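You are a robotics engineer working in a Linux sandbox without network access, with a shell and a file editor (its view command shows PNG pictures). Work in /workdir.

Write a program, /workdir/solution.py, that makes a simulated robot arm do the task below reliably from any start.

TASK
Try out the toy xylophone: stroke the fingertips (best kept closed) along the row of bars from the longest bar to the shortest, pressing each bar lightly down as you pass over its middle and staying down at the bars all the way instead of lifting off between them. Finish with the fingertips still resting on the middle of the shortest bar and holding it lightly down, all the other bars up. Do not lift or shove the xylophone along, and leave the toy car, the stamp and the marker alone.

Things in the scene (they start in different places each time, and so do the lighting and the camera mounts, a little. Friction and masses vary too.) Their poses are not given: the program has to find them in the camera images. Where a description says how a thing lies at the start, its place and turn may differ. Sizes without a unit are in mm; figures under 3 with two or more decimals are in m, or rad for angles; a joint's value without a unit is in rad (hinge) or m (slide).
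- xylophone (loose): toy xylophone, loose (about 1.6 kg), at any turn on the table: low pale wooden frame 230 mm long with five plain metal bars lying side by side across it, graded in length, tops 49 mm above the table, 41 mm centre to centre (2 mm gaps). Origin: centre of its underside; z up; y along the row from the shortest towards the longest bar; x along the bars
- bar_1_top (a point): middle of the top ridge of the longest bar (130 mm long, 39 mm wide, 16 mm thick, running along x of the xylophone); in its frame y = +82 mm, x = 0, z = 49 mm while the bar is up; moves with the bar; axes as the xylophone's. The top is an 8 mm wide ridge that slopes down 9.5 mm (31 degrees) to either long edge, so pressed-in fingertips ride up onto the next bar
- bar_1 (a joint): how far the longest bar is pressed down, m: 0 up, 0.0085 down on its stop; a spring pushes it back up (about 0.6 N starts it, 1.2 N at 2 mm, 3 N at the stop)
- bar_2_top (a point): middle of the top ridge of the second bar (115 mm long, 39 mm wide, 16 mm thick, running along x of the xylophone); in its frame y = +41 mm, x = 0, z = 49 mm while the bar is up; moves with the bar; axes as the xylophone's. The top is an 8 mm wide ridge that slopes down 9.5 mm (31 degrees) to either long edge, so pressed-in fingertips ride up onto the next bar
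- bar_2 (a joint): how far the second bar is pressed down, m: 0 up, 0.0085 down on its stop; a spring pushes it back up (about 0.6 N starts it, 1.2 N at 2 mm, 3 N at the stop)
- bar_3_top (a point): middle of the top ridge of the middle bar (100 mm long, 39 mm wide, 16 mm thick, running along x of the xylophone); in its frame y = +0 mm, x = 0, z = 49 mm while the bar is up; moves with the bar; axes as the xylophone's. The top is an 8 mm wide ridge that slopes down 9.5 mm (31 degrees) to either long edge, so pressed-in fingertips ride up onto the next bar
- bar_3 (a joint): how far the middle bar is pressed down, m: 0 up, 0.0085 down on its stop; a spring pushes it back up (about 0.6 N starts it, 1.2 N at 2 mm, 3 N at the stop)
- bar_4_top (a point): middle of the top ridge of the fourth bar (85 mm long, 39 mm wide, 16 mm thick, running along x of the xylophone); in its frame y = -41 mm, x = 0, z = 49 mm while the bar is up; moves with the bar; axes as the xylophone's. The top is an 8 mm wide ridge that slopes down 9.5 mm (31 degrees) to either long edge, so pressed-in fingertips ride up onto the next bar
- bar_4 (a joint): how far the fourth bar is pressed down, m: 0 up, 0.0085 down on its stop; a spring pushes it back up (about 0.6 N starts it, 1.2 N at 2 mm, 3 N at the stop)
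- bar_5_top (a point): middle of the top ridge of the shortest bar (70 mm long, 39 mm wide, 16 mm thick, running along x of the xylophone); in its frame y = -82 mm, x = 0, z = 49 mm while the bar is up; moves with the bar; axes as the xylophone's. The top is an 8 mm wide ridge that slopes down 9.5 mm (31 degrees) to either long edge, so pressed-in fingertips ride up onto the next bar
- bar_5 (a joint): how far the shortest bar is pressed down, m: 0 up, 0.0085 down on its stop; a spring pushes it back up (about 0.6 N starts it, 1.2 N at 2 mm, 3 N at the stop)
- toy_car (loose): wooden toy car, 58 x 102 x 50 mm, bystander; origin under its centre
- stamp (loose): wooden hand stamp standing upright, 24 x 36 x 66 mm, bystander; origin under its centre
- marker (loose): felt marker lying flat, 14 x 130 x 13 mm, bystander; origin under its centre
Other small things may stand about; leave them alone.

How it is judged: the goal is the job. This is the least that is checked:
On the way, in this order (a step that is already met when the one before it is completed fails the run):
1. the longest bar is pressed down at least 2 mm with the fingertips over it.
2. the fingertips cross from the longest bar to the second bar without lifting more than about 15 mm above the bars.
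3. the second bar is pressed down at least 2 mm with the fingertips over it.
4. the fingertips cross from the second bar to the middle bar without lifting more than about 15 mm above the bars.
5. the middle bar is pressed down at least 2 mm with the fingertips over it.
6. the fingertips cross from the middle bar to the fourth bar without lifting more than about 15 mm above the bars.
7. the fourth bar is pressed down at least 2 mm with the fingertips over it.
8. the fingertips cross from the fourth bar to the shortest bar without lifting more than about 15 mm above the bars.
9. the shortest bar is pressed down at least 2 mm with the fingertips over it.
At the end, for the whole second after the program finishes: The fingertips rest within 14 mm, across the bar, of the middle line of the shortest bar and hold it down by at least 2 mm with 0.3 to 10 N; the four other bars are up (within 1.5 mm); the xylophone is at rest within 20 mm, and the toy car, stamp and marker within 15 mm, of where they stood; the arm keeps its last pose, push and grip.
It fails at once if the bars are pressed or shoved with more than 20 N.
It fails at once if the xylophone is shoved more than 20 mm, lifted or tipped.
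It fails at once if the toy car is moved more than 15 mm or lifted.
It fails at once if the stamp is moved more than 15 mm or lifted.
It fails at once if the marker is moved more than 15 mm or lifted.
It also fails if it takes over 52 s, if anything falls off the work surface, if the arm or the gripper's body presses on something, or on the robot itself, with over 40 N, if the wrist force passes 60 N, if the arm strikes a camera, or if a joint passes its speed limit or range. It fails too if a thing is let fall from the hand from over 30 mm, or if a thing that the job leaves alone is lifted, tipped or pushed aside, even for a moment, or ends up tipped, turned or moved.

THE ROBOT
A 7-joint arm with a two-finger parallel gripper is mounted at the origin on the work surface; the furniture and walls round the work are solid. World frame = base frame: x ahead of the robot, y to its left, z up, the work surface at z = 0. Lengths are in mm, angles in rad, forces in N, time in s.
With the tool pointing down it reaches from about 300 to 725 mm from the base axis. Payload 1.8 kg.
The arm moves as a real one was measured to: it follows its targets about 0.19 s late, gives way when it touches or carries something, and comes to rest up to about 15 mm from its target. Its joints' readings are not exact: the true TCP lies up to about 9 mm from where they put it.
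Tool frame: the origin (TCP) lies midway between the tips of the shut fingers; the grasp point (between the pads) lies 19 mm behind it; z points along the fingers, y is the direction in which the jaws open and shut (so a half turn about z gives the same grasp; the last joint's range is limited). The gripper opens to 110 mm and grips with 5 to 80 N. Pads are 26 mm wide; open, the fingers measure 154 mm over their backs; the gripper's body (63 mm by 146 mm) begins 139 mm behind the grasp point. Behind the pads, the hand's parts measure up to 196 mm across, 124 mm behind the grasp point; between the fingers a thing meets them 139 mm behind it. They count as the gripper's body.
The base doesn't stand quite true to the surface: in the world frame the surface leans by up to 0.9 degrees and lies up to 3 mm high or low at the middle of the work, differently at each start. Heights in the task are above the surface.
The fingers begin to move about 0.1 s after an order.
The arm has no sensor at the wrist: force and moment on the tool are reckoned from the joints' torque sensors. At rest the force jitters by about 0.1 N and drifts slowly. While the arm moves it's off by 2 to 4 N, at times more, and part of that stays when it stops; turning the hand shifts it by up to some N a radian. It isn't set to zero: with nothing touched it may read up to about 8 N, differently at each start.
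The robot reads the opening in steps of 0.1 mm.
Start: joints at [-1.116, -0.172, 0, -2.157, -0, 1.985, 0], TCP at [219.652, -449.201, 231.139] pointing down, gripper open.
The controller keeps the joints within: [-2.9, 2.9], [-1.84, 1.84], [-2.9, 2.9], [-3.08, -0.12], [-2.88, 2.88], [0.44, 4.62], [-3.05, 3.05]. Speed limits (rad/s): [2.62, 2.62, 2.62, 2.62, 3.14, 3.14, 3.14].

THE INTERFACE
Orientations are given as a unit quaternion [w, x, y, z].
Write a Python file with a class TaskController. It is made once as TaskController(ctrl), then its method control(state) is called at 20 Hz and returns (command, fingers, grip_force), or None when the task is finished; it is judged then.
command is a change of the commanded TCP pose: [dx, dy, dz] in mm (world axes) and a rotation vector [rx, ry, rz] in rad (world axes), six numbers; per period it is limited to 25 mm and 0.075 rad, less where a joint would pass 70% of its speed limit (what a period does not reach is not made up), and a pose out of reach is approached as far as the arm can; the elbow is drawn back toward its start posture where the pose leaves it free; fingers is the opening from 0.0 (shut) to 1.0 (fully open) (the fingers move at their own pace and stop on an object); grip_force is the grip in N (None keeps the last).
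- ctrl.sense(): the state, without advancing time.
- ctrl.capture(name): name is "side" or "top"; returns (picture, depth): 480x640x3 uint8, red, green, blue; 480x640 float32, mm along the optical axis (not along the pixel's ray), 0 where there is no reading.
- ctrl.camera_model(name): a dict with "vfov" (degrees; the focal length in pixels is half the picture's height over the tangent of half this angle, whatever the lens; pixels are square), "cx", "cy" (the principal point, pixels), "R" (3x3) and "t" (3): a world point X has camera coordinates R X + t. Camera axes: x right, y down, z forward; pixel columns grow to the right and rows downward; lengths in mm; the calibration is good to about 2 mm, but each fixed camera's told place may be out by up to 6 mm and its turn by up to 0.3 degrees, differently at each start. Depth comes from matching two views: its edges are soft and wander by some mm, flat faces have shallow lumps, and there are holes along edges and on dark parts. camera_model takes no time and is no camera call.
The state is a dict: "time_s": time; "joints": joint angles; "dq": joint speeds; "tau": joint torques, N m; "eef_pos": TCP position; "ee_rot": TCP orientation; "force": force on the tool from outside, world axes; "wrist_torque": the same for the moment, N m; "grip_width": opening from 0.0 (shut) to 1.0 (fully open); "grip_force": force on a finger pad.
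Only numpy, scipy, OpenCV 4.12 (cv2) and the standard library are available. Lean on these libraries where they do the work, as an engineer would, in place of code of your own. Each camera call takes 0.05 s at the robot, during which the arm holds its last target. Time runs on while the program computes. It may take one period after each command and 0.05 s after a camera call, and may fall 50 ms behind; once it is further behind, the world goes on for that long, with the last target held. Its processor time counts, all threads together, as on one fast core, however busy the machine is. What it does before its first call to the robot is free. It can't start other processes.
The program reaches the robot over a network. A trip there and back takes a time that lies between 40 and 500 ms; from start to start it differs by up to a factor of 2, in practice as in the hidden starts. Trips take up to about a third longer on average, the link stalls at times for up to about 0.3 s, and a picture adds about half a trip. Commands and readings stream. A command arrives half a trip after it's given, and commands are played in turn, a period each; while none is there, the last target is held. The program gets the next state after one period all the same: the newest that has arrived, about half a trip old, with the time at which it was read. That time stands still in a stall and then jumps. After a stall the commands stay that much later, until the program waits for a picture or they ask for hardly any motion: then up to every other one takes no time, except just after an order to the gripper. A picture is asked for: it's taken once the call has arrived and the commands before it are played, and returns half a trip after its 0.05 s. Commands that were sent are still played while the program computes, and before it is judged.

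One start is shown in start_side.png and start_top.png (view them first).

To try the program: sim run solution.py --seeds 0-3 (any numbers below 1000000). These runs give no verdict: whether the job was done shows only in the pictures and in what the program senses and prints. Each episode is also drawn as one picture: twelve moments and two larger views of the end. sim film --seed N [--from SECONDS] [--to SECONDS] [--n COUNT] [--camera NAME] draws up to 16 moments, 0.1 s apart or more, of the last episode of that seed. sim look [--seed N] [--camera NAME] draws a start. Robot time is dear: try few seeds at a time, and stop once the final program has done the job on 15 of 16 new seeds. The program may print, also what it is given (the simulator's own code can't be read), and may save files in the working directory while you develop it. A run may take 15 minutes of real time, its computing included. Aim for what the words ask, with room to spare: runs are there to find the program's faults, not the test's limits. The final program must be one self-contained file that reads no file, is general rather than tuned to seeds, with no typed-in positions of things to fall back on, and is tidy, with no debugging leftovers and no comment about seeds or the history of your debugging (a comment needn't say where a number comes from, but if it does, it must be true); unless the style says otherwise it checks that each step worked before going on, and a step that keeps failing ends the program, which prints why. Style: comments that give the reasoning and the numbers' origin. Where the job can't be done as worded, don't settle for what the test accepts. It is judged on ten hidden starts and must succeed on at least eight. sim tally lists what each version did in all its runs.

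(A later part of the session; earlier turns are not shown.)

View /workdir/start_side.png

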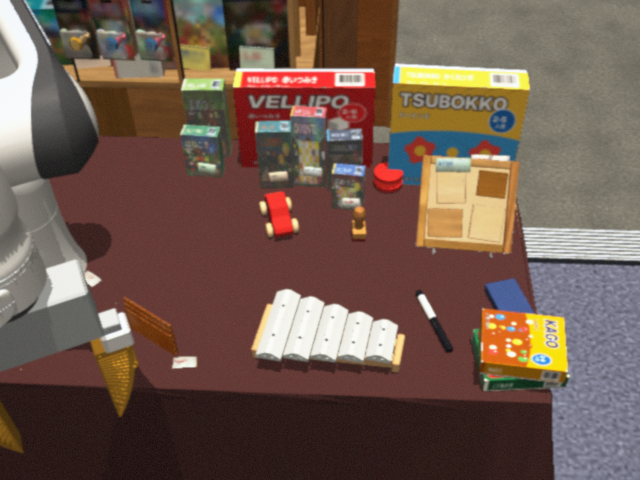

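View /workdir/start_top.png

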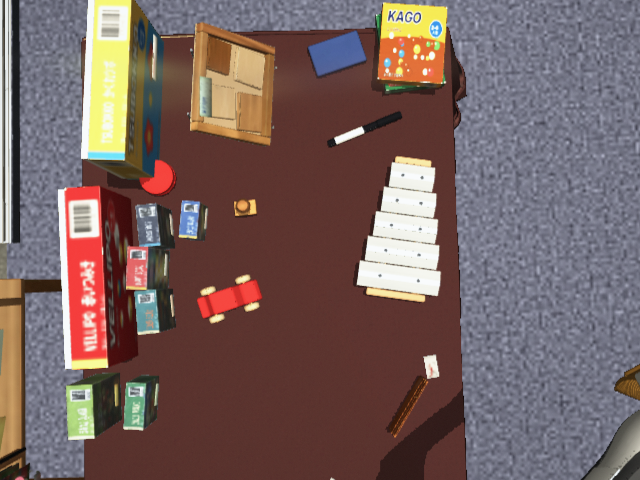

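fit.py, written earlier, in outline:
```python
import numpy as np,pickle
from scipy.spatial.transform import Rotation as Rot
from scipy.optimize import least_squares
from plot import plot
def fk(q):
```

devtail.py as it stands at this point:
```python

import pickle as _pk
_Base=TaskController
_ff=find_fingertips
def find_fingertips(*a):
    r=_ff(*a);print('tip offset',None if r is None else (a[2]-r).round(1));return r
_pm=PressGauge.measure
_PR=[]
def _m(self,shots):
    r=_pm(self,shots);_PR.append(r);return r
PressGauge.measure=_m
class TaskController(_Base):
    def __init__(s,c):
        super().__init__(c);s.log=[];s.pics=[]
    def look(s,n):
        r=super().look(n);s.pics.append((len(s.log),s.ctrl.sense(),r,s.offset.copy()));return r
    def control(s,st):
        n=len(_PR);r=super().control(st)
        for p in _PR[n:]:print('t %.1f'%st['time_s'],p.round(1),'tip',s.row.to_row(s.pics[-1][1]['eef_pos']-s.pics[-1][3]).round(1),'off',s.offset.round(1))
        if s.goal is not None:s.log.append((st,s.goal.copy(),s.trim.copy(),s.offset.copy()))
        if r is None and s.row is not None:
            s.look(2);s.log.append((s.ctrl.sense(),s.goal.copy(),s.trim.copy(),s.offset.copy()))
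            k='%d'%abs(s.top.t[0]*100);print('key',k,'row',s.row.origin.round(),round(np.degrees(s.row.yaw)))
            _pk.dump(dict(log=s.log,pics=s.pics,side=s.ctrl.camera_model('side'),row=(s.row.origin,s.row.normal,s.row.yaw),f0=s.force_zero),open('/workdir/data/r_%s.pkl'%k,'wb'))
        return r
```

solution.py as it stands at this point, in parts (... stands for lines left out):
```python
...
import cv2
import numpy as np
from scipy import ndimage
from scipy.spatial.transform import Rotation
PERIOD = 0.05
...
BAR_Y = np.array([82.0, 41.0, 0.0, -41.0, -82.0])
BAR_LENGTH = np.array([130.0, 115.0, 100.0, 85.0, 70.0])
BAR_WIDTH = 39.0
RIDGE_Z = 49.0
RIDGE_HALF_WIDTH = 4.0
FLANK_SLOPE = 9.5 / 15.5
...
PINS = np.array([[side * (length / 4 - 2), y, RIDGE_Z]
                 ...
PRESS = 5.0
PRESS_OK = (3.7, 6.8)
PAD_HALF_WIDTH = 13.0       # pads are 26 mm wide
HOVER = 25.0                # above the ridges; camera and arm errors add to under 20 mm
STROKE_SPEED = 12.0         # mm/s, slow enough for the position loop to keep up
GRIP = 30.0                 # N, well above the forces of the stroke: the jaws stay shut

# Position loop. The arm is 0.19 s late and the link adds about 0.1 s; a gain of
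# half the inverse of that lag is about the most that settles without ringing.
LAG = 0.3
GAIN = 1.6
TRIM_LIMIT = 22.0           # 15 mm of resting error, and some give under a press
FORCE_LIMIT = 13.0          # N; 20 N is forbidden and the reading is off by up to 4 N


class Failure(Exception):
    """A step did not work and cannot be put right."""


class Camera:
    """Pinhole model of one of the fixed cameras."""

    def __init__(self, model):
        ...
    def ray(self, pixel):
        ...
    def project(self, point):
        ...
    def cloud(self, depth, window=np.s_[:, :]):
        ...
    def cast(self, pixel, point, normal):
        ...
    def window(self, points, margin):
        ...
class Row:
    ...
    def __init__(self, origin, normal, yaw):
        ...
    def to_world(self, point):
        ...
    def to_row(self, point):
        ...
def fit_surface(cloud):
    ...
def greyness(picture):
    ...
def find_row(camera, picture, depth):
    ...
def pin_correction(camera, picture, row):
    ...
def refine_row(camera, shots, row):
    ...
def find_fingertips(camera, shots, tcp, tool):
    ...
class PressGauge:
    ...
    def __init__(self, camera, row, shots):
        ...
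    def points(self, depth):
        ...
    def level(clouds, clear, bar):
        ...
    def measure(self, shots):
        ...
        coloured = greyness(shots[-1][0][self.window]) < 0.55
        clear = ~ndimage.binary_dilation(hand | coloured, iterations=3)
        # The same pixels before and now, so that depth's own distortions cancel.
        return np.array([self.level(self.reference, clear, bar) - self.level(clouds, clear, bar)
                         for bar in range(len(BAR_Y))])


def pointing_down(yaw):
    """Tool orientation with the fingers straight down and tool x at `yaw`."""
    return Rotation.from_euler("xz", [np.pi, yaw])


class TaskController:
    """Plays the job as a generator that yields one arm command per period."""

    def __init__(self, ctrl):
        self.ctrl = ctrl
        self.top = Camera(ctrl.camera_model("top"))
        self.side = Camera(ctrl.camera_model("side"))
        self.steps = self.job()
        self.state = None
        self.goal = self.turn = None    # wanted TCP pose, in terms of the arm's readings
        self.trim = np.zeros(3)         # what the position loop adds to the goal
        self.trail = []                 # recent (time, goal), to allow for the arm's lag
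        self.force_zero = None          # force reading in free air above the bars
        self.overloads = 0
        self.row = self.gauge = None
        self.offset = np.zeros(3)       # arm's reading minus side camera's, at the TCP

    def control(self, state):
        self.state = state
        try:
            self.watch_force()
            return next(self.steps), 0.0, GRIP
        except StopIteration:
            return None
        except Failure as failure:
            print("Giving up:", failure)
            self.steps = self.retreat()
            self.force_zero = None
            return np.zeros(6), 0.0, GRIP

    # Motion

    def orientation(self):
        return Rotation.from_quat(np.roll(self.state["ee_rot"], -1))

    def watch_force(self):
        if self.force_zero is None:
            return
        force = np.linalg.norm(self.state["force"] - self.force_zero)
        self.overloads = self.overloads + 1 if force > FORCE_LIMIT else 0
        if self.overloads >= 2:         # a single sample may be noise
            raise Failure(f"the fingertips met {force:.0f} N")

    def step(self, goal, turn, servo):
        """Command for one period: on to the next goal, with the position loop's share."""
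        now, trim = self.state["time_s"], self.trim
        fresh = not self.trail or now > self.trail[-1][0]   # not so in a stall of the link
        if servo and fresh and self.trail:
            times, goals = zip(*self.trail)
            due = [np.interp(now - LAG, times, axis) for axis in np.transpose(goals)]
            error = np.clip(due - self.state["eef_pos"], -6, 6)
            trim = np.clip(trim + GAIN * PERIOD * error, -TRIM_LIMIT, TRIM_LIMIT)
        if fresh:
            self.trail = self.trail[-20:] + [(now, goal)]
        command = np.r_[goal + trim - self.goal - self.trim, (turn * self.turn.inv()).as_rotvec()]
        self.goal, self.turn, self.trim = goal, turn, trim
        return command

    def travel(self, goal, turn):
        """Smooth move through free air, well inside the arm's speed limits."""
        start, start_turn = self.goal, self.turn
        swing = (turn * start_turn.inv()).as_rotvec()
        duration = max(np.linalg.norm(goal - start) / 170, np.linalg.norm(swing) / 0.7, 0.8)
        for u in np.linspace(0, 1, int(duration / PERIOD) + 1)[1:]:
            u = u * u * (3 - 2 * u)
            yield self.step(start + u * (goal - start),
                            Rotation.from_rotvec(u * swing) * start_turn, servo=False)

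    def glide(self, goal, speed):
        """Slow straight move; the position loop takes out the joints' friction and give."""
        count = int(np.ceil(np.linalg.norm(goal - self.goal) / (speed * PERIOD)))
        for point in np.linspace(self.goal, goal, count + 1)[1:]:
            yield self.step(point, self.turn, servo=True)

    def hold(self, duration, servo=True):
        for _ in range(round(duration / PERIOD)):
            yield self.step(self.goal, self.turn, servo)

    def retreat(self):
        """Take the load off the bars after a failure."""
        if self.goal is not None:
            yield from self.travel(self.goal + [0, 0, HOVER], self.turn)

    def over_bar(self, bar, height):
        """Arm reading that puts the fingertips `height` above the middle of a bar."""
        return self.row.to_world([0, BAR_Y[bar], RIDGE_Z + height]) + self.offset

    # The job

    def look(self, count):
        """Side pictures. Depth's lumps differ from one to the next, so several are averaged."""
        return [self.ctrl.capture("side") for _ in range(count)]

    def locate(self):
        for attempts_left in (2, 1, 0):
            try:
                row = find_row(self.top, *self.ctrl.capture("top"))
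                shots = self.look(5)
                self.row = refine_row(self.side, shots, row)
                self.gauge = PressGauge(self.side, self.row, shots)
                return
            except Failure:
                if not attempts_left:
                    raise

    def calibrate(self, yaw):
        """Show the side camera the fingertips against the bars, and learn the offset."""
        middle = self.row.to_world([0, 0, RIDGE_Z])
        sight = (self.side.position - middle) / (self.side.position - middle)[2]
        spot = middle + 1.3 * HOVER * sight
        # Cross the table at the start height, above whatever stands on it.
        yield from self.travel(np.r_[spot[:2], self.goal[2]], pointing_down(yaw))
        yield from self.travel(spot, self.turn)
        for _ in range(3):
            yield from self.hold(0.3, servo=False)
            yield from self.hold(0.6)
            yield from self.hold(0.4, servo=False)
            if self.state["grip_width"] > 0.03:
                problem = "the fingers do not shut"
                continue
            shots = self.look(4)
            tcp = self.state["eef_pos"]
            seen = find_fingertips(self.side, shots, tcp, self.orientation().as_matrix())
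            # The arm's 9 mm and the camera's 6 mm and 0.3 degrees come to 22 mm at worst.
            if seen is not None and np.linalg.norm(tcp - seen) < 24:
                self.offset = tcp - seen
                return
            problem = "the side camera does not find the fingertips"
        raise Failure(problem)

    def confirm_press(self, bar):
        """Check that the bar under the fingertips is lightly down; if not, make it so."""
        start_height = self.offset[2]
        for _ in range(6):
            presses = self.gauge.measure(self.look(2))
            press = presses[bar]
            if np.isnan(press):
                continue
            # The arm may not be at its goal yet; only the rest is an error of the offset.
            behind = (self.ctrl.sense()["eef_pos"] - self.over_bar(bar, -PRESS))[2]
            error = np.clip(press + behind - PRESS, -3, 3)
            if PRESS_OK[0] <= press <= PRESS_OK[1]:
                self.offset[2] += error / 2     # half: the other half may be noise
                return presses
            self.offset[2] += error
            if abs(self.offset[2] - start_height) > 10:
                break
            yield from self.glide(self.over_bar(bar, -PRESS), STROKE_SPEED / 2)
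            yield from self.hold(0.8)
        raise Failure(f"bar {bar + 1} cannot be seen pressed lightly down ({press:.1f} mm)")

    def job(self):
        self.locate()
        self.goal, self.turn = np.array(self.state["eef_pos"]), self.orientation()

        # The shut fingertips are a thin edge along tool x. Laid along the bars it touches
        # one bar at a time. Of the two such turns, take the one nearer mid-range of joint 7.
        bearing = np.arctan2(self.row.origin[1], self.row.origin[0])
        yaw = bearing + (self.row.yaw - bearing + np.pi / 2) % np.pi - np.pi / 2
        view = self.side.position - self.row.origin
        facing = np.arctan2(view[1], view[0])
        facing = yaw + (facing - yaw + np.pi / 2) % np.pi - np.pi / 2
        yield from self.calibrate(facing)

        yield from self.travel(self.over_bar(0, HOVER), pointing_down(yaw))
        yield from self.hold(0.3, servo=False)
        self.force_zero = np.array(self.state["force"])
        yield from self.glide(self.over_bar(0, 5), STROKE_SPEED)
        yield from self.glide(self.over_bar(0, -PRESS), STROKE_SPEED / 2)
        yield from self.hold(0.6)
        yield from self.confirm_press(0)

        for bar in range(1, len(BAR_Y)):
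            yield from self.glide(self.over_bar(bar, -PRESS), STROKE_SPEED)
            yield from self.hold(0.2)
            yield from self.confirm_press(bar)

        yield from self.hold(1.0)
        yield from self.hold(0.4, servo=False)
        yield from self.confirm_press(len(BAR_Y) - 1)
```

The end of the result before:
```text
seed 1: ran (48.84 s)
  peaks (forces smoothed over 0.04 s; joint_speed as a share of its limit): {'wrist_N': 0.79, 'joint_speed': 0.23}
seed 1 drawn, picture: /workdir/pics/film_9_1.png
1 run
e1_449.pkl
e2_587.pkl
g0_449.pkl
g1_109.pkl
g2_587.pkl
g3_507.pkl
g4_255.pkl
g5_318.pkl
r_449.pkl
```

```bash
cd /workdir; which gcc cc; cat > fit2.py <<'E'
from fit import *
import sys
def kin(q):
    T,o,z=fk(q);p=T[:3,3]+.3483*T[:3,2];return T,o,z,p
def ik(qc,p,r,Rfix,al=.035):
    for it in range(3):
        T,o,z,x=kin(qc);J=jac(o,z,x);Ji=np.linalg.pinv(J)
        e=np.r_[p/1e3-x,Rot.from_matrix(r@(T[:3,:3]@Rfix).T).as_rotvec()];qc=qc+Ji@e
        if it==0:qc=qc-(np.eye(7)-Ji@J)[:,2]*qc[2]*al
    return qc
def load(f):
    L=pickle.load(open(f,'rb'))['log'];t=np.array([l[0]['time_s'] for l in L]);q=np.array([l[0]['joints'] for l in L])
    Rfix=fk(q[0])[0][:3,:3].T@Rot.from_quat(np.roll(L[0][0]['ee_rot'],-1)).as_matrix()
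    qc=[q[0]]
    for l in L[1:]:qc.append(ik(qc[-1],l[1],Rot.from_quat(l[2]).as_matrix(),Rfix))
    return t,q,np.array(qc),Rfix,L
KQ=np.array([40,30,50,25,35,25,10.]);KX=np.array([750,750,750,15,15,15.])
if __name__=='__main__':
  for f in('data/e2_587.pkl','data/e1_449.pkl'):
    t,q,qc,Rfix,L=load(f);tau=[]
    for a,b in zip(q,qc):
        T,o,z,x=kin(a);J=jac(o,z,T[:3,3]+.107*T[:3,2]);tau.append((np.diag(KQ)+J.T@np.diag(KX)@J)@(b-a))
    tau=np.array(tau);m=t>4;dq=np.gradient(q,axis=0)/.05
    if 'e2' in f:plot([('j%d'%(j+1),t[m],np.array([tau[m,j].clip(-5,5),dq[m,j].clip(-.1,.1)*20])) for j in range(7)],'p.png',H=170);print(Rfix.round(3),(qc-q)[::100].round(3))
E
python3 fit2.py
```

View /workdir/p.png

```text
[[ 1.  0. -0.]
 [-0.  1. -0.]
 [ 0.  0.  1.]] [[ 0.     0.     0.     0.     0.     0.     0.   ]
 [ 0.011 -0.008 -0.01  -0.017 -0.018  0.024  0.013]
 [ 0.012 -0.001 -0.011 -0.02  -0.02   0.031  0.021]
 [ 0.01  -0.048 -0.012 -0.044 -0.019 -0.011  0.012]
 [-0.001 -0.018 -0.013 -0.025 -0.016  0.025  0.002]
 [ 0.007 -0.021  0.003 -0.03  -0.011 -0.004  0.025]
 [-0.013 -0.003  0.01  -0.013 -0.01  -0.007 -0.013]
 [-0.009 -0.008  0.009  0.002 -0.012 -0.027 -0.001]
 [ 0.012 -0.025  0.006 -0.041 -0.016  0.03   0.034]
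 [ 0.004  0.02   0.004  0.038 -0.015 -0.037  0.025]]
which: no gcc in (/usr/local/sbin:/usr/local/bin:/usr/sbin:/usr/bin:/sbin:/bin)
which: no cc in (/usr/local/sbin:/usr/local/bin:/usr/sbin:/usr/bin:/sbin:/bin)
```

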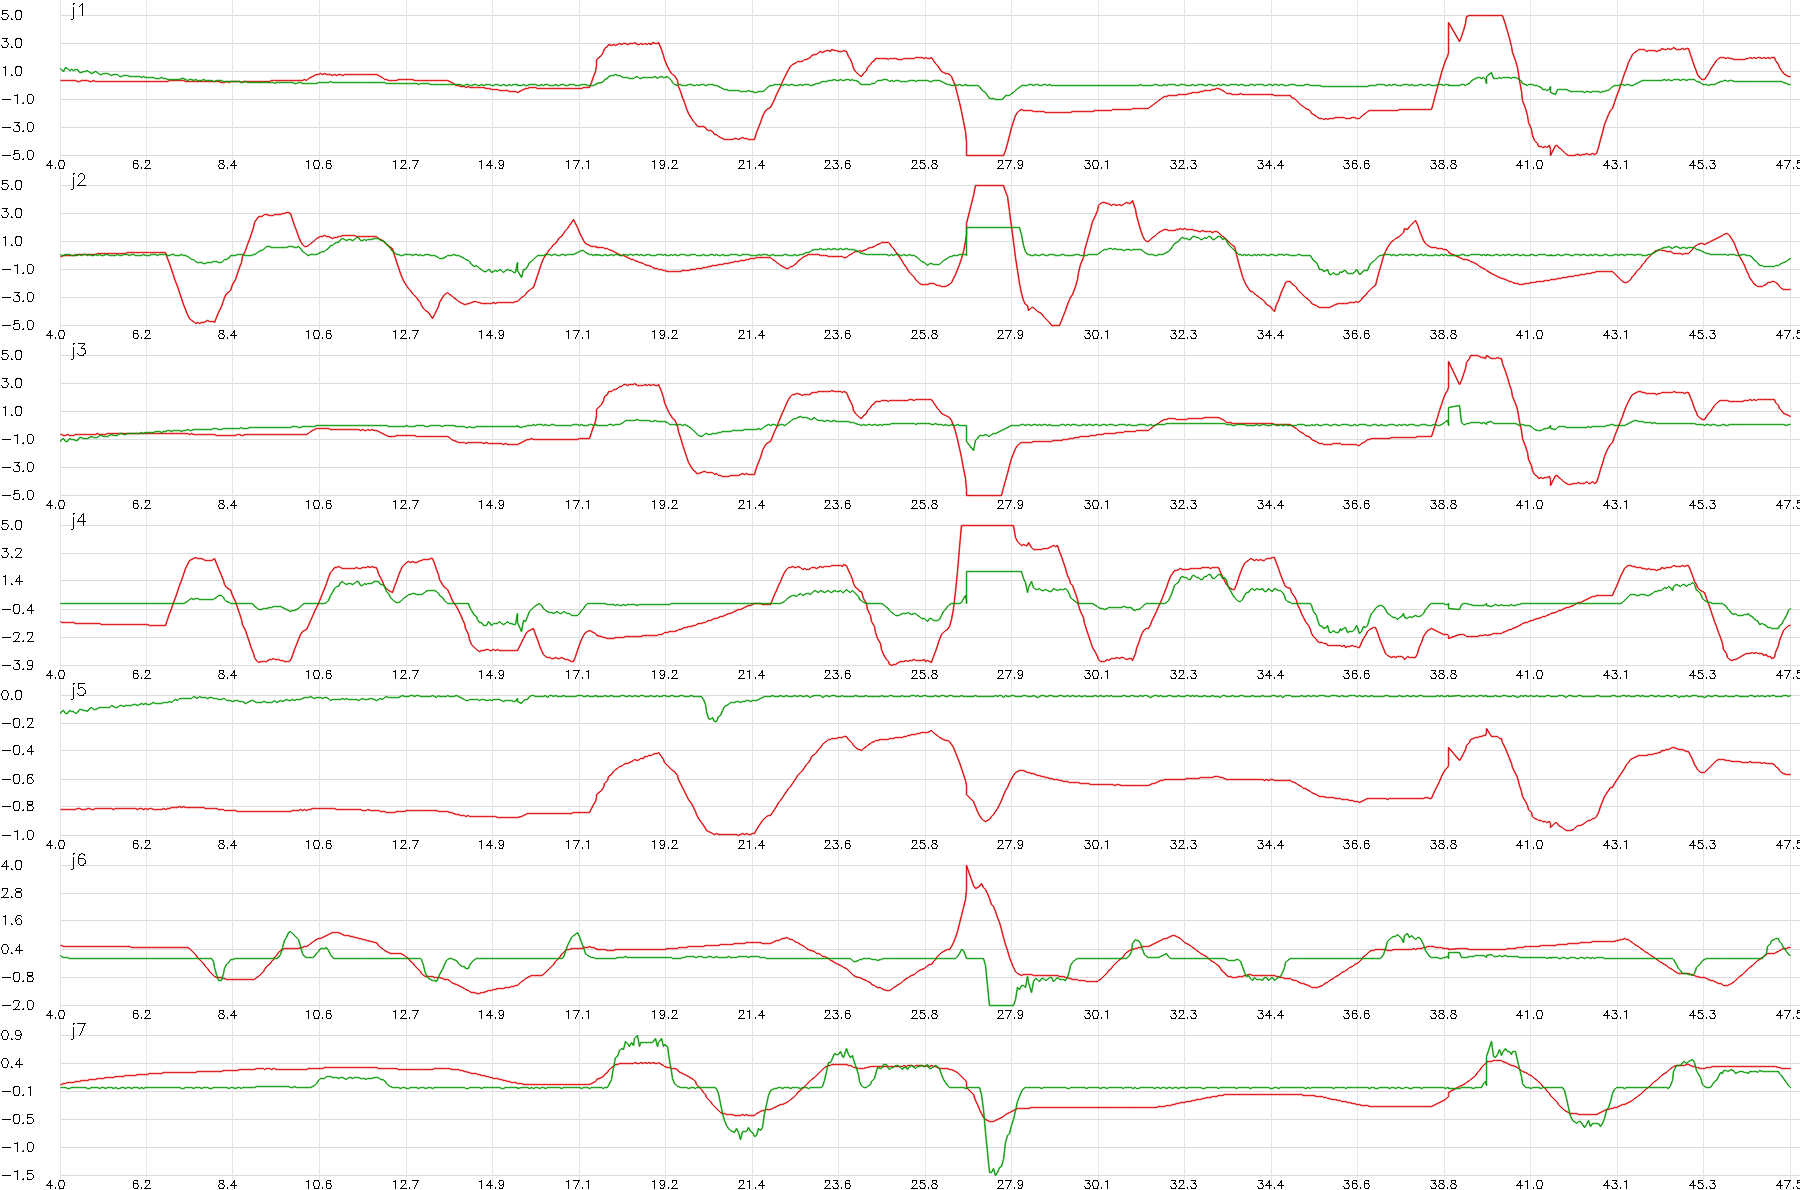

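```bash
cd /workdir; cat > fit3.py <<'E'
from fit2 import *
KQD=np.array([4,6,5,5,3,2,1.]);KXD=np.array([37,37,37,2,2,2.])
def prep(f):
    t,q,qc,Rfix,L=load(f);G=[]
    for a in q:
        T,o,z,x=kin(a);G.append((jac(o,z,T[:3,3]+.107*T[:3,2]),jac(o,z,x)))
    return t,q,qc,np.array([g[0] for g in G]),np.array([g[1] for g in G])
# params: delay, dampK, dampq, kr, kq, lever, tf(7), bias(7), mass
P0=np.r_[.12,.03,1,1,1,0,1,1.5,1,1.3,.7,.65,.33,np.zeros(7),0]
def sim(P,data):
    t,q,qc,Jf,Jt=data;B=len(P);x=np.tile(q[0],(B,1));v=np.zeros((B,7));out=[x];n=len(t);dt=.025
    for i in range(1,n):
        J=Jf[i]+(Jt[i]-Jf[i])*P[:,5,None,None];Jtr=J.transpose(0,2,1)
        kx=np.c_[np.full((B,3),750.),15*P[:,3:4]*np.ones(3)]
        K=np.eye(7)*KQ*P[:,4,None,None]+Jtr*kx[:,None]@J
        A=(np.diag(KQD)+Jtr*KXD@J)*P[:,2,None,None]+K*(P[:,1,None,None]+dt)
        for sub in(.5,1):
            u=np.clip(i-1+sub-P[:,0]/.05,0,n-1.001);k=u.astype(int);f=(u-k)[:,None];c=qc[k]*(1-f)+qc[k+1]*f
            tau=(K@(c-x)[...,None])[...,0]+P[:,13:20]+P[:,20:21]*Jf[i][2]
            for it in range(12):
                for j in range(7):
                    r=tau[:,j]-(A[:,j]*v).sum(1)+A[:,j,j]*v[:,j]
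                    v[:,j]=np.sign(r)*np.maximum(abs(r)-P[:,6+j],0)/A[:,j,j]
            x=x+v*dt
        out.append(x)
    return np.array(out).transpose(1,0,2)
def res(P,data,m):
    e=sim(P,data)-data[1];ex=np.einsum('tij,btj->bti',data[4][:,:3],e)*1e3
    return np.concatenate([ex[:,m],e[:,m]*150],2).reshape(len(P),-1),ex
if __name__=='__main__':
    D=prep('data/e2_587.pkl');t=D[0];m=(t>5)&~((t>26.3)&(t<28.3))&~((t>38.5)&(t<39.5))
    P=P0.copy();h=np.r_[.005,.005,.05,.03,.03,.03,np.full(14,.03),.05];w=1/np.r_[.2,.2,1,1,1,1,np.full(7,.5),np.full(7,.3),2]*2
    for it in range(9):
        r,_=res(np.vstack([P,P+np.diag(h)]),D,m);Jm=((r[1:]-r[0])/h[:,None]).T;W=1/np.sqrt(1+(r[0]/.7)**2)**.5
        st=np.linalg.lstsq(np.vstack([Jm*W[:,None],np.diag(w)]),-np.r_[r[0]*W,w*(P-P0)],rcond=None)[0]
        C=P+np.outer([1,.5,.2],st);rr,ex=res(C,D,m);b=np.abs(rr).mean(1).argmin();P=C[b];print(it,ex[b][m].std(0).round(2),P.round(2),flush=True)
    np.save('P.npy',P)
    D1=prep('data/e1_449.pkl');_,e1=res(P[None],D1,D1[0]>5);m1=D1[0]>5
    plot([('fit',t[t>5],ex[b][t>5].T.clip(-4,4)),('e1',D1[0][m1],e1[0][m1].T.clip(-4,4))],'p.png',H=350)
E
time python3 fit3.py
```

View /workdir/p.png

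```text
0 [0.52 0.7  0.63] [0.18 0.03 1.07 1.24 1.54 0.07 1.17 1.71 1.01 1.41 1.06 1.09 0.48 0.53
 0.98 0.36 0.29 0.11 0.18 0.01 0.18]
1 [0.39 0.7  0.59] [ 0.21 -0.01  1.35  1.56  1.77  0.04  1.2   1.83  0.93  1.47  1.4   1.32
  0.58  0.63  1.38  0.32  0.32  0.03  0.21  0.03  0.5 ]
2 [0.36 0.7  0.59] [ 0.23 -0.04  1.46  1.68  1.81  0.02  1.19  1.86  0.91  1.49  1.49  1.37
  0.61  0.64  1.43  0.3   0.35  0.    0.22  0.04  0.48]
3 [0.36 0.7  0.59] [ 0.23 -0.04  1.45  1.7   1.8   0.02  1.19  1.86  0.91  1.48  1.48  1.37
  0.62  0.64  1.43  0.29  0.35  0.01  0.22  0.04  0.47]
4 [0.36 0.7  0.59] [ 0.23 -0.04  1.45  1.71  1.8   0.02  1.19  1.86  0.91  1.48  1.48  1.37
  0.62  0.63  1.42  0.29  0.35  0.01  0.22  0.04  0.47]
5 [0.36 0.7  0.59] [ 0.23 -0.04  1.45  1.71  1.8   0.02  1.19  1.86  0.91  1.48  1.48  1.37
  0.62  0.63  1.42  0.29  0.35  0.01  0.22  0.04  0.47]
6 [0.36 0.7  0.59] [ 0.23 -0.04  1.45  1.71  1.8   0.02  1.18  1.86  0.91  1.48  1.48  1.38
  0.62  0.63  1.42  0.29  0.35  0.01  0.22  0.04  0.47]
7 [0.36 0.7  0.59] [ 0.23 -0.04  1.45  1.72  1.8   0.02  1.18  1.86  0.91  1.48  1.48  1.38
  0.62  0.63  1.42  0.29  0.35  0.01  0.22  0.04  0.46]
8 [0.36 0.7  0.59] [ 0.23 -0.04  1.46  1.73  1.81  0.02  1.18  1.86  0.91  1.48  1.47  1.38
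  0.62  0.63  1.42  0.29  0.36  0.03  0.23  0.04  0.46]

real	0m36.832s
user	0m39.555s
sys	0m0.114s
```

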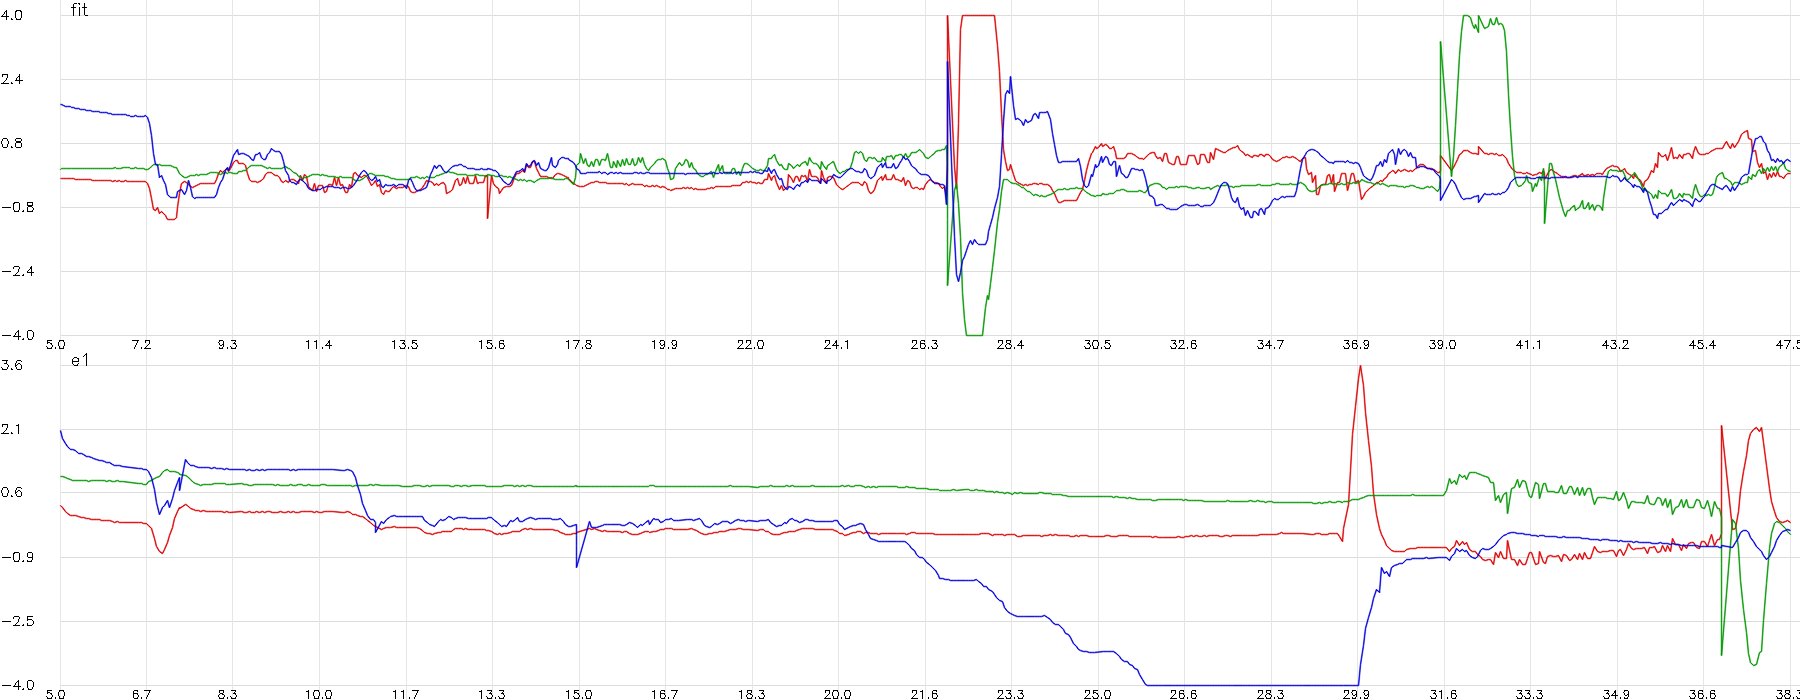

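```bash
cd /workdir; python3 - <<'E'
s=open('solution.py').read()
def rep(a,b):
    global s
    assert s.count(a)==1,a
    s=s.replace(a,b)
rep('''class Failure(''','''# The arm's links as modified Denavit-Hartenberg rows (a in m, d in m, twist): those of
# a Franka arm, which reproduce the TCP readings exactly.
LINKS = [(0, 0.333, 0), (0, 0, -np.pi / 2), (0, 0.316, np.pi / 2), (0.0825, 0, np.pi / 2),
         (-0.0825, 0.384, -np.pi / 2), (0, 0, np.pi / 2), (0.088, 0, np.pi / 2)]
FLANGE, TCP = 0.107, 0.3483     # m along the last joint's axis
# The arm acts as springs at the joints and at the flange, pulling against dry friction
# in the joints. Fitted to slow moves in free air, which it predicts to about 1 mm,
# and scaled to the 0.7 N/mm measured when pressing on a bar.
JOINT_SPRINGS = np.diag([38.0, 29.0, 48.0, 24.0, 34.0, 24.0, 9.6])      # N m/rad
FLANGE_SPRINGS = np.diag([400.0, 400.0, 400.0, 14.0, 14.0, 14.0])       # N/m, N m/rad
JOINT_FRICTION = np.array([0.63, 0.99, 0.49, 0.79, 0.78, 0.73, 0.33])   # N m


class Failure(''')
s=s.replace('''up to 4 N


# The arm's links''','''up to 4 N

# The arm's links''')
rep('''class TaskController:''','''def jacobians(joints):
    """Jacobians of the flange and of the TCP, in m and rad."""
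    frame, origins, axes = np.eye(4), [], []
    for (a, d, twist), angle in zip(LINKS, joints):
        ct, st, c, s = np.cos(twist), np.sin(twist), np.cos(angle), np.sin(angle)
        frame = frame @ [[c, -s, 0, a], [s * ct, c * ct, -st, -d * st],
                         [s * st, c * st, ct, d * ct], [0, 0, 0, 1]]
        origins.append(frame[:3, 3])
        axes.append(frame[:3, 2])
    return [np.hstack([np.cross(axes, origins[-1] + reach * axes[-1] - origins), axes]).T
            for reach in (FLANGE, TCP)]


class Arm:
    """Turns wanted TCP poses into commands that the soft, sticky arm really follows.

    Left to itself it loses some 9 mm at each reversal, twice the depth of a press. So the
    command leads the goal by the stretch that friction and the press will cause, and a
    slow integral loop on the position reading takes out the rest.
    """

    def __init__(self, state):
        self.goal, self.turn = np.array(state["eef_pos"]), orientation(state)
        self.sent, self.sent_turn = self.goal, self.turn
        self.trim = np.zeros(3)         # the integral loop's share of the command
        self.sliding = np.zeros(7)      # way each joint is being moved, -1 to 1
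        self.trail = [(state["time_s"], self.goal)]     # recent goals, to allow for the lag

    def error(self, state):
        """Where the TCP should be by the time of this reading, less where it is."""
        times, goals = zip(*self.trail)
        due = [np.interp(state["time_s"] - LAG, times, axis) for axis in np.transpose(goals)]
        return due - state["eef_pos"]

    def command(self, state, goal, turn, push, servo):
        """One period's command, for a pose at which the TCP pushes down with `push` N."""
        trim = self.trim
        if state["time_s"] > self.trail[-1][0]:         # not so in a stall of the link
            if servo:
                error = np.clip(self.error(state), -3, 3)
                error -= np.clip(error, -DEADBAND, DEADBAND)
                trim = np.clip(trim + GAIN * PERIOD * error, -TRIM_LIMIT, TRIM_LIMIT)
            self.trail = self.trail[-20:] + [(state["time_s"], goal)]

        flange, tcp = jacobians(state["joints"])
        move = np.r_[(goal + trim - self.goal - self.trim) / 1000, (turn * self.turn.inv()).as_rotvec()]
        # A joint counts as reversed after 1 mrad, and no sooner than in three periods,
        # which keeps the command's jump inside the limits of a period.
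        change = np.clip(np.linalg.pinv(tcp) @ move / 0.0005, -0.7, 0.7)
        self.sliding = np.clip(self.sliding + change, -1, 1)
        # Nine tenths of the friction: too much would make the joints run away ahead.
        torque = 0.9 * JOINT_FRICTION * self.sliding - push * tcp[2]
        lead = tcp @ np.linalg.solve(JOINT_SPRINGS + flange.T @ FLANGE_SPRINGS @ flange, torque)

        sent, sent_turn = goal + trim + 1000 * lead[:3], Rotation.from_rotvec(lead[3:]) * turn
        command = np.r_[sent - self.sent, (sent_turn * self.sent_turn.inv()).as_rotvec()]
        self.goal, self.turn, self.trim = goal, turn, trim
        self.sent, self.sent_turn = sent, sent_turn
        return command


class TaskController:''')
rep('''def pointing_down(''','''def surface_height(y):
    """Height of the untouched bars' tops at y along the row, relative to their ridges."""
    return -FLANK_SLOPE * max(np.abs(y - BAR_Y).min() - RIDGE_HALF_WIDTH, 0)


def bar_force(press):
    """Force of a bar's spring, N: 0.6 to start it and 0.3 more per mm, eased in over 1 mm."""
    return 0.6 * np.clip(press, 0, 1) + 0.3 * max(press, 0)


def orientation(state):
    return Rotation.from_quat(np.roll(state["ee_rot"], -1))


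def pointing_down(''')
rep("GAIN = 1.6\n","GAIN = 1.6\nDEADBAND = 0.15\n")
s=s[:s.index('class TaskController:')]+'''class TaskController:
    """Plays the job as a generator that yields one arm command per period."""

    def __init__(self, ctrl):
        self.ctrl = ctrl
        self.top = Camera(ctrl.camera_model("top"))
        self.side = Camera(ctrl.camera_model("side"))
        self.steps = self.job()
        self.state = self.arm = self.row = self.gauge = None
        self.offset = np.zeros(3)       # arm's reading minus side camera's, at the TCP
        self.place = None               # wanted (y along the row, height over the ridges)
        self.force_zero = None          # force reading in free air above the bars
        self.overloads = 0

    def control(self, state):
        self.state = state
        if self.arm is None:
            self.arm = Arm(state)
        try:
            self.watch_force()
            return next(self.steps), 0.0, GRIP
        except StopIteration:
            return None
        except Failure as failure:
            print("Giving up:", failure)
            self.force_zero = None
            self.steps = self.travel(self.arm.goal + [0, 0, HOVER], self.arm.turn)  # unload the bars
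            return next(self.steps), 0.0, GRIP

    def watch_force(self):
        if self.force_zero is None:
            return
        force = np.linalg.norm(self.state["force"] - self.force_zero)
        self.overloads = self.overloads + 1 if force > FORCE_LIMIT else 0
        if self.overloads >= 2:         # a single sample may be noise
            raise Failure(f"the fingertips met {force:.0f} N")

    # Motion

    def travel(self, goal, turn):
        """Smooth move through free air, well inside the arm's speed limits."""
        start, start_turn = self.arm.goal, self.arm.turn
        swing = (turn * start_turn.inv()).as_rotvec()
        duration = max(np.linalg.norm(goal - start) / 170, np.linalg.norm(swing) / 0.7, 0.8)
        for u in np.linspace(0, 1, int(duration / PERIOD) + 1)[1:]:
            u = u * u * (3 - 2 * u)
            yield self.arm.command(self.state, start + u * (goal - start),
                                   Rotation.from_rotvec(u * swing) * start_turn, 0.0, servo=False)

    def pause(self, duration):
        for _ in range(round(duration / PERIOD)):
            yield np.zeros(6)

    def reading_at(self, y, height):
        """Arm reading that puts the fingertips on the row's centre line."""
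        return self.row.to_world([0, y, RIDGE_Z + height]) + self.offset

    def tip(self):
        """The fingertips' present (y along the row, height over the ridges)."""
        return self.row.to_row(self.ctrl.sense()["eef_pos"] - self.offset)[1:] - [0, RIDGE_Z]

    def step(self, y, height):
        self.place = np.array([y, height])
        push = bar_force(surface_height(y) - height)
        return self.arm.command(self.state, self.reading_at(y, height), self.arm.turn, push, servo=True)

    def glide(self, y, height, speed):
        """Slow straight move in the upright plane along the row."""
        count = int(np.ceil(np.linalg.norm([y, height] - self.place) / (speed * PERIOD)))
        for place in np.linspace(self.place, [y, height], count + 1)[1:]:
            yield self.step(*place)

    def hold(self, duration):
        for _ in range(round(duration / PERIOD)):
            yield self.step(*self.place)

    # The job

    def look(self, count):
        """Side pictures. Depth's lumps differ from one to the next, so several are averaged."""
        return [self.ctrl.capture("side") for _ in range(count)]

    def locate(self):
        for attempts_left in (2, 1, 0):
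            try:
                row = find_row(self.top, *self.ctrl.capture("top"))
                shots = self.look(5)
                self.row = refine_row(self.side, shots, row)
                self.gauge = PressGauge(self.side, self.row, shots)
                return
            except Failure:
                if not attempts_left:
                    raise

    def calibrate(self, yaw):
        """Show the side camera the fingertips against the bars, and learn the offset."""
        middle = self.row.to_world([0, 0, RIDGE_Z])
        sight = self.side.position - middle
        spot = middle + sight * (HOVER + 10) / sight[2]
        # Cross the table at the start height, above whatever stands on it.
        yield from self.travel(np.r_[spot[:2], self.arm.goal[2]], pointing_down(yaw))
        yield from self.travel(spot, self.arm.turn)
        for _ in range(3):
            yield from self.pause(0.7)
            if self.state["grip_width"] > 0.03:
                problem = "the fingers do not shut"
                continue
            shots = self.look(4)
            state = self.ctrl.sense()
            tcp = state["eef_pos"]
            seen = find_fingertips(self.side, shots, tcp, orientation(state).as_matrix())
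            # The arm's 9 mm and the camera's 6 mm and 0.3 degrees come to 22 mm at worst.
            if seen is not None and np.linalg.norm(tcp - seen) < 24:
                self.offset = tcp - seen
                return
            problem = "the side camera does not find the fingertips"
        raise Failure(problem)

    def cross_to(self, bar):
        """Slide off the pressed bar, through the dip, and up the next bar's flank."""
        y = BAR_Y[bar]
        dip = y + 20.5
        yield from self.glide(dip + 8, -PRESS - 1, STROKE_SPEED)
        yield from self.glide(dip, -8.5, STROKE_SPEED)
        yield from self.glide(y + RIDGE_HALF_WIDTH + 1, CREST, STROKE_SPEED)
        yield from self.glide(y, CREST, STROKE_SPEED)
        yield from self.hold(0.15)
        # Fingertips that are still caught on the flank come free when eased upwards.
        while self.tip()[0] > y + 2:
            if self.place[1] > 6:
                raise Failure(f"the fingertips do not get onto bar {bar + 1}")
            yield self.step(y, self.place[1] + 3 * PERIOD)

    def press(self, bar):
        """Press the bar under the fingertips lightly down, and check that it is."""
        y = BAR_Y[bar] - PAST_MIDDLE
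        start_height = self.offset[2]
        for _ in range(6):
            yield from self.glide(y, -PRESS, PRESS_SPEED)
            yield from self.hold(0.3)
            presses = self.gauge.measure(self.look(2))
            press = presses[bar]
            if np.isnan(press):
                continue
            error = np.clip(press + self.tip()[1], -3, 3)
            good = PRESS_OK[0] <= press <= PRESS_OK[1]
            self.shift_height(error / 2 if good else error)
            if good:
                return presses
            if abs(self.offset[2] - start_height) > 10:
                break
        raise Failure(f"bar {bar + 1} cannot be seen pressed lightly down ({press:.1f} mm)")

    def shift_height(self, change):
        """Revise where the ridges are, without moving the arm's present goal."""
        self.offset = self.offset + [0, 0, change]
        self.place = self.place - [0, change]

    def job(self):
        self.locate()

        # The shut fingertips are a thin edge along tool x. Laid along the bars it touches
        # one bar at a time. Of the two such turns, take the one nearer mid-range of joint 7.
        bearing = np.arctan2(self.row.origin[1], self.row.origin[0])
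        yaw = bearing + (self.row.yaw - bearing + np.pi / 2) % np.pi - np.pi / 2
        view = self.side.position - self.row.origin
        facing = np.arctan2(view[1], view[0])
        facing = yaw + (facing - yaw + np.pi / 2) % np.pi - np.pi / 2
        yield from self.calibrate(facing)

        self.place = np.array([BAR_Y[0], HOVER])
        yield from self.travel(self.reading_at(*self.place), pointing_down(yaw))
        yield from self.pause(0.3)
        self.force_zero = np.array(self.state["force"])
        yield from self.glide(BAR_Y[0], CREST, STROKE_SPEED)
        yield from self.press(0)
        for bar in range(1, len(BAR_Y)):
            yield from self.cross_to(bar)
            yield from self.press(bar)

        yield from self.pause(0.5)
        yield from self.press(len(BAR_Y) - 1)
'''
rep("GRIP = ","PRESS_SPEED = 8.0\nCREST = 0.3\nPAST_MIDDLE = 1.5\nGRIP = ")
open('solution.py','w').write(s)
s=open('devtail.py').read()
s=s.replace("if s.goal is not None:","").replace("s.goal.copy(),s.trim.copy()","s.arm.goal.copy(),s.arm.trim.copy()").replace("s.offset.copy()))\n        if r","s.offset.copy(),s.arm.sent.copy(),s.arm.sent_turn.as_quat()))\n        if r")
open('devtail.py','w').write(s)
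E
cat > sur.py <<'E'
"""My own stand-in (fitted arm + sprung bars) for tuning the motion offline."""
import solution as S,numpy as np,sys
from fit2 import *
from fit3 import KQD,KXD
P=np.load('P.npy');sc=400/750
def run(yaw,c,err,mu=1.,fr=1.,seed=0,show=False,lag=0):
    rng=np.random.default_rng(seed);row=S.Row(np.array([*c,0.]),np.array([0,0,1.]),yaw)
    b0=np.arctan2(c[1],c[0]);ty=b0+(yaw-b0+np.pi/2)%np.pi-np.pi/2
    q=np.array([b0,0,0,-2.2,0,2.2,0]);r=S.pointing_down(ty);p=row.to_world([0,30,90])
    for _ in range(10):q=ik(q,p,r.as_matrix(),np.eye(3),.5)
    W=dict(q=q,v=[0.]*7,t=0.,p=p,r=r,qc=[q]*8,b=np.zeros(5),ft=np.zeros(2),F=np.zeros(3));log=[]
    def state():
        T,o,z,x=kin(W['q']);return dict(time_s=W['t'],joints=W['q'],eef_pos=x*1e3,ee_rot=np.roll(Rot.from_matrix(T[:3,:3]).as_quat(),1),force=W['F'],grip_width=0)
    def tick(cmd):
        assert np.linalg.norm(cmd[:3])<25 and np.linalg.norm(cmd[3:])<.075,cmd
        W['p']=W['p']+cmd[:3];W['r']=Rot.from_rotvec(cmd[3:])*W['r'];W['qc'].append(ik(W['qc'][-1],W['p'],W['r'].as_matrix(),np.eye(3)))
        q=W['q'];T,o,z,x=kin(q);J=jac(o,z,T[:3,3]+.107*T[:3,2]);Jt=row.axes.T@jac(o,z,x)[:3];x=row.to_row(x*1e3)+[0,*err]
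        K=sc*(np.diag(KQ*P[4])+J.T@np.diag([750]*3+[15*P[3]]*3)@J);A=sc*(np.diag(KQD)+J.T*KXD@J)*P[2];Al=A.tolist();tf=(P[6:13]*sc*fr).tolist();v=W['v'];n=40;dt=.05/n;b=W['b'];ft=W['ft'];vx=np.zeros(3)
        for k in range(n):
            cq=W['qc'][-5-lag]+(W['qc'][-4-lag]-W['qc'][-5-lag])*k/n
            i=int(abs(x[1]-S.BAR_Y).argmin());dy=x[1]-S.BAR_Y[i];sl=0 if abs(dy)<4.7 else -np.sign(dy)*.613
            pen=49-b[i]-.613*max(abs(dy)-4.7,0)-x[2];cs=1/np.hypot(1,sl);nn=np.array([0,-sl,1])*cs;tt=np.array([0,1,sl])*cs
            N=max(pen*cs,0)*6
            db=np.clip(b[i]+(N*nn[2]+ft[1]*tt[2]-.6-.3*b[i])*dt/.02,0,8.5)-b[i];bi=b[i]+db;b[:]=np.maximum(b-(.6+.3*b)*dt/.02,0);b[i]=bi
            rel=vx*dt+[0,0,db];ft-=6*np.array([rel[0],rel@tt]);m=np.hypot(*ft)
            if m>mu*N:ft*=mu*N/m
            F=N*nn+ft[1]*tt+[ft[0],0,0];tau=(K@(cq-q)+P[13:20]*sc+F@Jt).tolist()
            for it in range(3):
                for j in range(7):
                    a=Al[j];rr=tau[j]-sum(map(float.__mul__,a,v))+a[j]*v[j];v[j]=(rr-tf[j] if rr>tf[j] else rr+tf[j] if rr<-tf[j] else 0.)/a[j]
            va=np.array(v);q=q+va*dt;vx=Jt@va*1e3;x=x+vx*dt
        W['q']=q;W['t']+=.05;W['F']=F;log.append(np.r_[W['t'],x,F,b,row.to_row(C.arm.goal)+[0,*err]])
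    class Ctrl:
        camera_model=lambda s,n:dict(R=np.eye(3),t=np.zeros(3),vfov=30,cx=320,cy=240)
        sense=lambda s:state()
        def capture(s,n):
            for _ in range(3):tick(np.zeros(6))
            return W['b']+rng.normal(0,.8,5)
    class G:
        measure=lambda s,shots:np.mean(shots,0)
    class TC(S.TaskController):
        def locate(s):s.row=row;s.gauge=G()
        def calibrate(s,y):yield np.zeros(6)
        def check_unmoved(s,*a):pass
    C=TC(Ctrl())
    while (o:=C.control(state())) is not None and W['t']<50:tick(o[0])
    for _ in range(20):tick(np.zeros(6))
    L=np.array(log);m=np.arange(len(L))>np.argmax(L[:,7]>2)
    if show:plot([('z',L[m,0],np.array([L[m,3],L[m,14],[49+S.surface_height(y) for y in L[m,2]]])),('xy err',L[m,0],(L[:,1:3]-L[:,12:14])[m].T),('F',L[m,0],L[m,4:7].T),('bar',L[m,0],L[m,7:12].max(1))],'p.png')
    return 'yaw %4.0f err %s mu %.1f fr %.1f: T %.1f Fh %.1f Fz %.1f top %.1f press %s end %.1f y %.1f'%(np.degrees(yaw),err,mu,fr,W['t'],np.hypot(L[:,4],L[:,5]).max(),L[:,6].max(),L[m,3].max()-49,L[:,7:12].max(0).round(1),L[-1,11],L[-1,2]+82)
if __name__=='__main__':
    from multiprocessing import Pool
    rng=np.random.default_rng(0)
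    jobs=[(0.,(540,-60),[0,0],1.,1.,0,True)]+[(k*np.pi/6+.1,(rng.uniform(470,620),rng.uniform(-170,-40)),[[0,0],[3,-2],[-3,2],[3,2],[-3,-2]][k%5],[1.,1.3][k%2],[1.,.9,1.15][k%3],k) for k in range(1,16)]
    print('\n'.join(Pool(4).starmap(run,jobs)))
E
time OMP_NUM_THREADS=1 python3 sur.py
```

View /workdir/p.png

```text
yaw    0 err [0, 0] mu 1.0 fr 1.0: T 27.0 Fh 2.3 Fz 2.2 top 0.4 press [4.9 4.6 4.8 5.3 4.8] end 4.8 y -0.4
yaw   36 err [3, -2] mu 1.3 fr 0.9: T 28.2 Fh 3.5 Fz 2.7 top 1.0 press [7.1 5.8 5.9 5.7 5. ] end 4.9 y 2.8
yaw   66 err [-3, 2] mu 1.0 fr 1.1: T 28.8 Fh 4.6 Fz 2.5 top 2.1 press [6.1 4.2 4.2 6.1 4.1] end 3.8 y -10.5
yaw   96 err [3, 2] mu 1.3 fr 1.0: T 26.9 Fh 3.0 Fz 2.3 top 1.5 press [4.2 4.8 5.4 5.6 5.7] end 5.4 y 4.4
yaw  126 err [-3, -2] mu 1.0 fr 0.9: T 32.6 Fh 9.8 Fz 10.1 top -0.0 press [7.  5.1 5.8 5.1 5.1] end 5.1 y -15.2
yaw  156 err [0, 0] mu 1.3 fr 1.1: T 28.1 Fh 4.3 Fz 2.4 top 1.0 press [4.8 5.6 5.  5.9 5. ] end 5.0 y -2.0
yaw  186 err [3, -2] mu 1.0 fr 1.0: T 28.6 Fh 2.2 Fz 2.5 top 0.6 press [6.2 5.3 5.1 5.1 5. ] end 5.0 y 2.7
yaw  216 err [-3, 2] mu 1.3 fr 0.9: T 27.9 Fh 2.8 Fz 2.3 top -0.0 press [4.9 4.9 5.6 5.3 5.1] end 5.0 y -3.1
yaw  246 err [3, 2] mu 1.0 fr 1.1: T 29.4 Fh 2.3 Fz 2.4 top -0.0 press [5.9 4.7 4.7 5.9 5.2] end 5.2 y 2.4
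yaw  276 err [-3, -2] mu 1.3 fr 1.0: T 28.0 Fh 5.6 Fz 2.6 top -0.4 press [6.5 5.1 5.2 4.9 5.9] end 5.9 y -10.5
yaw  306 err [0, 0] mu 1.0 fr 0.9: T 26.9 Fh 2.1 Fz 2.1 top -0.0 press [4.6 4.8 4.8 4.8 4.8] end 4.8 y -0.1
yaw  336 err [3, -2] mu 1.3 fr 1.1: T 28.3 Fh 3.4 Fz 2.7 top -0.0 press [6.6 6.  5.3 5.1 4.9] end 4.9 y 2.6
yaw  366 err [-3, 2] mu 1.0 fr 1.0: T 28.8 Fh 3.2 Fz 2.3 top 0.1 press [5.3 4.7 4.6 5.  5.8] end 5.8 y -6.1
yaw  396 err [3, 2] mu 1.3 fr 0.9: T 28.7 Fh 3.1 Fz 2.4 top 1.6 press [3.8 5.8 5.9 5.9 5.5] end 5.5 y 4.3
yaw  426 err [-3, -2] mu 1.0 fr 1.1: T 28.5 Fh 2.2 Fz 2.5 top 1.0 press [6.2 5.2 5.4 5.2 4.9] end 4.9 y -4.2
yaw  456 err [0, 0] mu 1.3 fr 1.0: T 30.3 Fh 3.1 Fz 2.9 top 2.8 press [6.1 5.2 5.6 4.4 5.2] end 5.1 y -4.0

real	0m13.548s
user	0m46.576s
sys	0m0.545s
```

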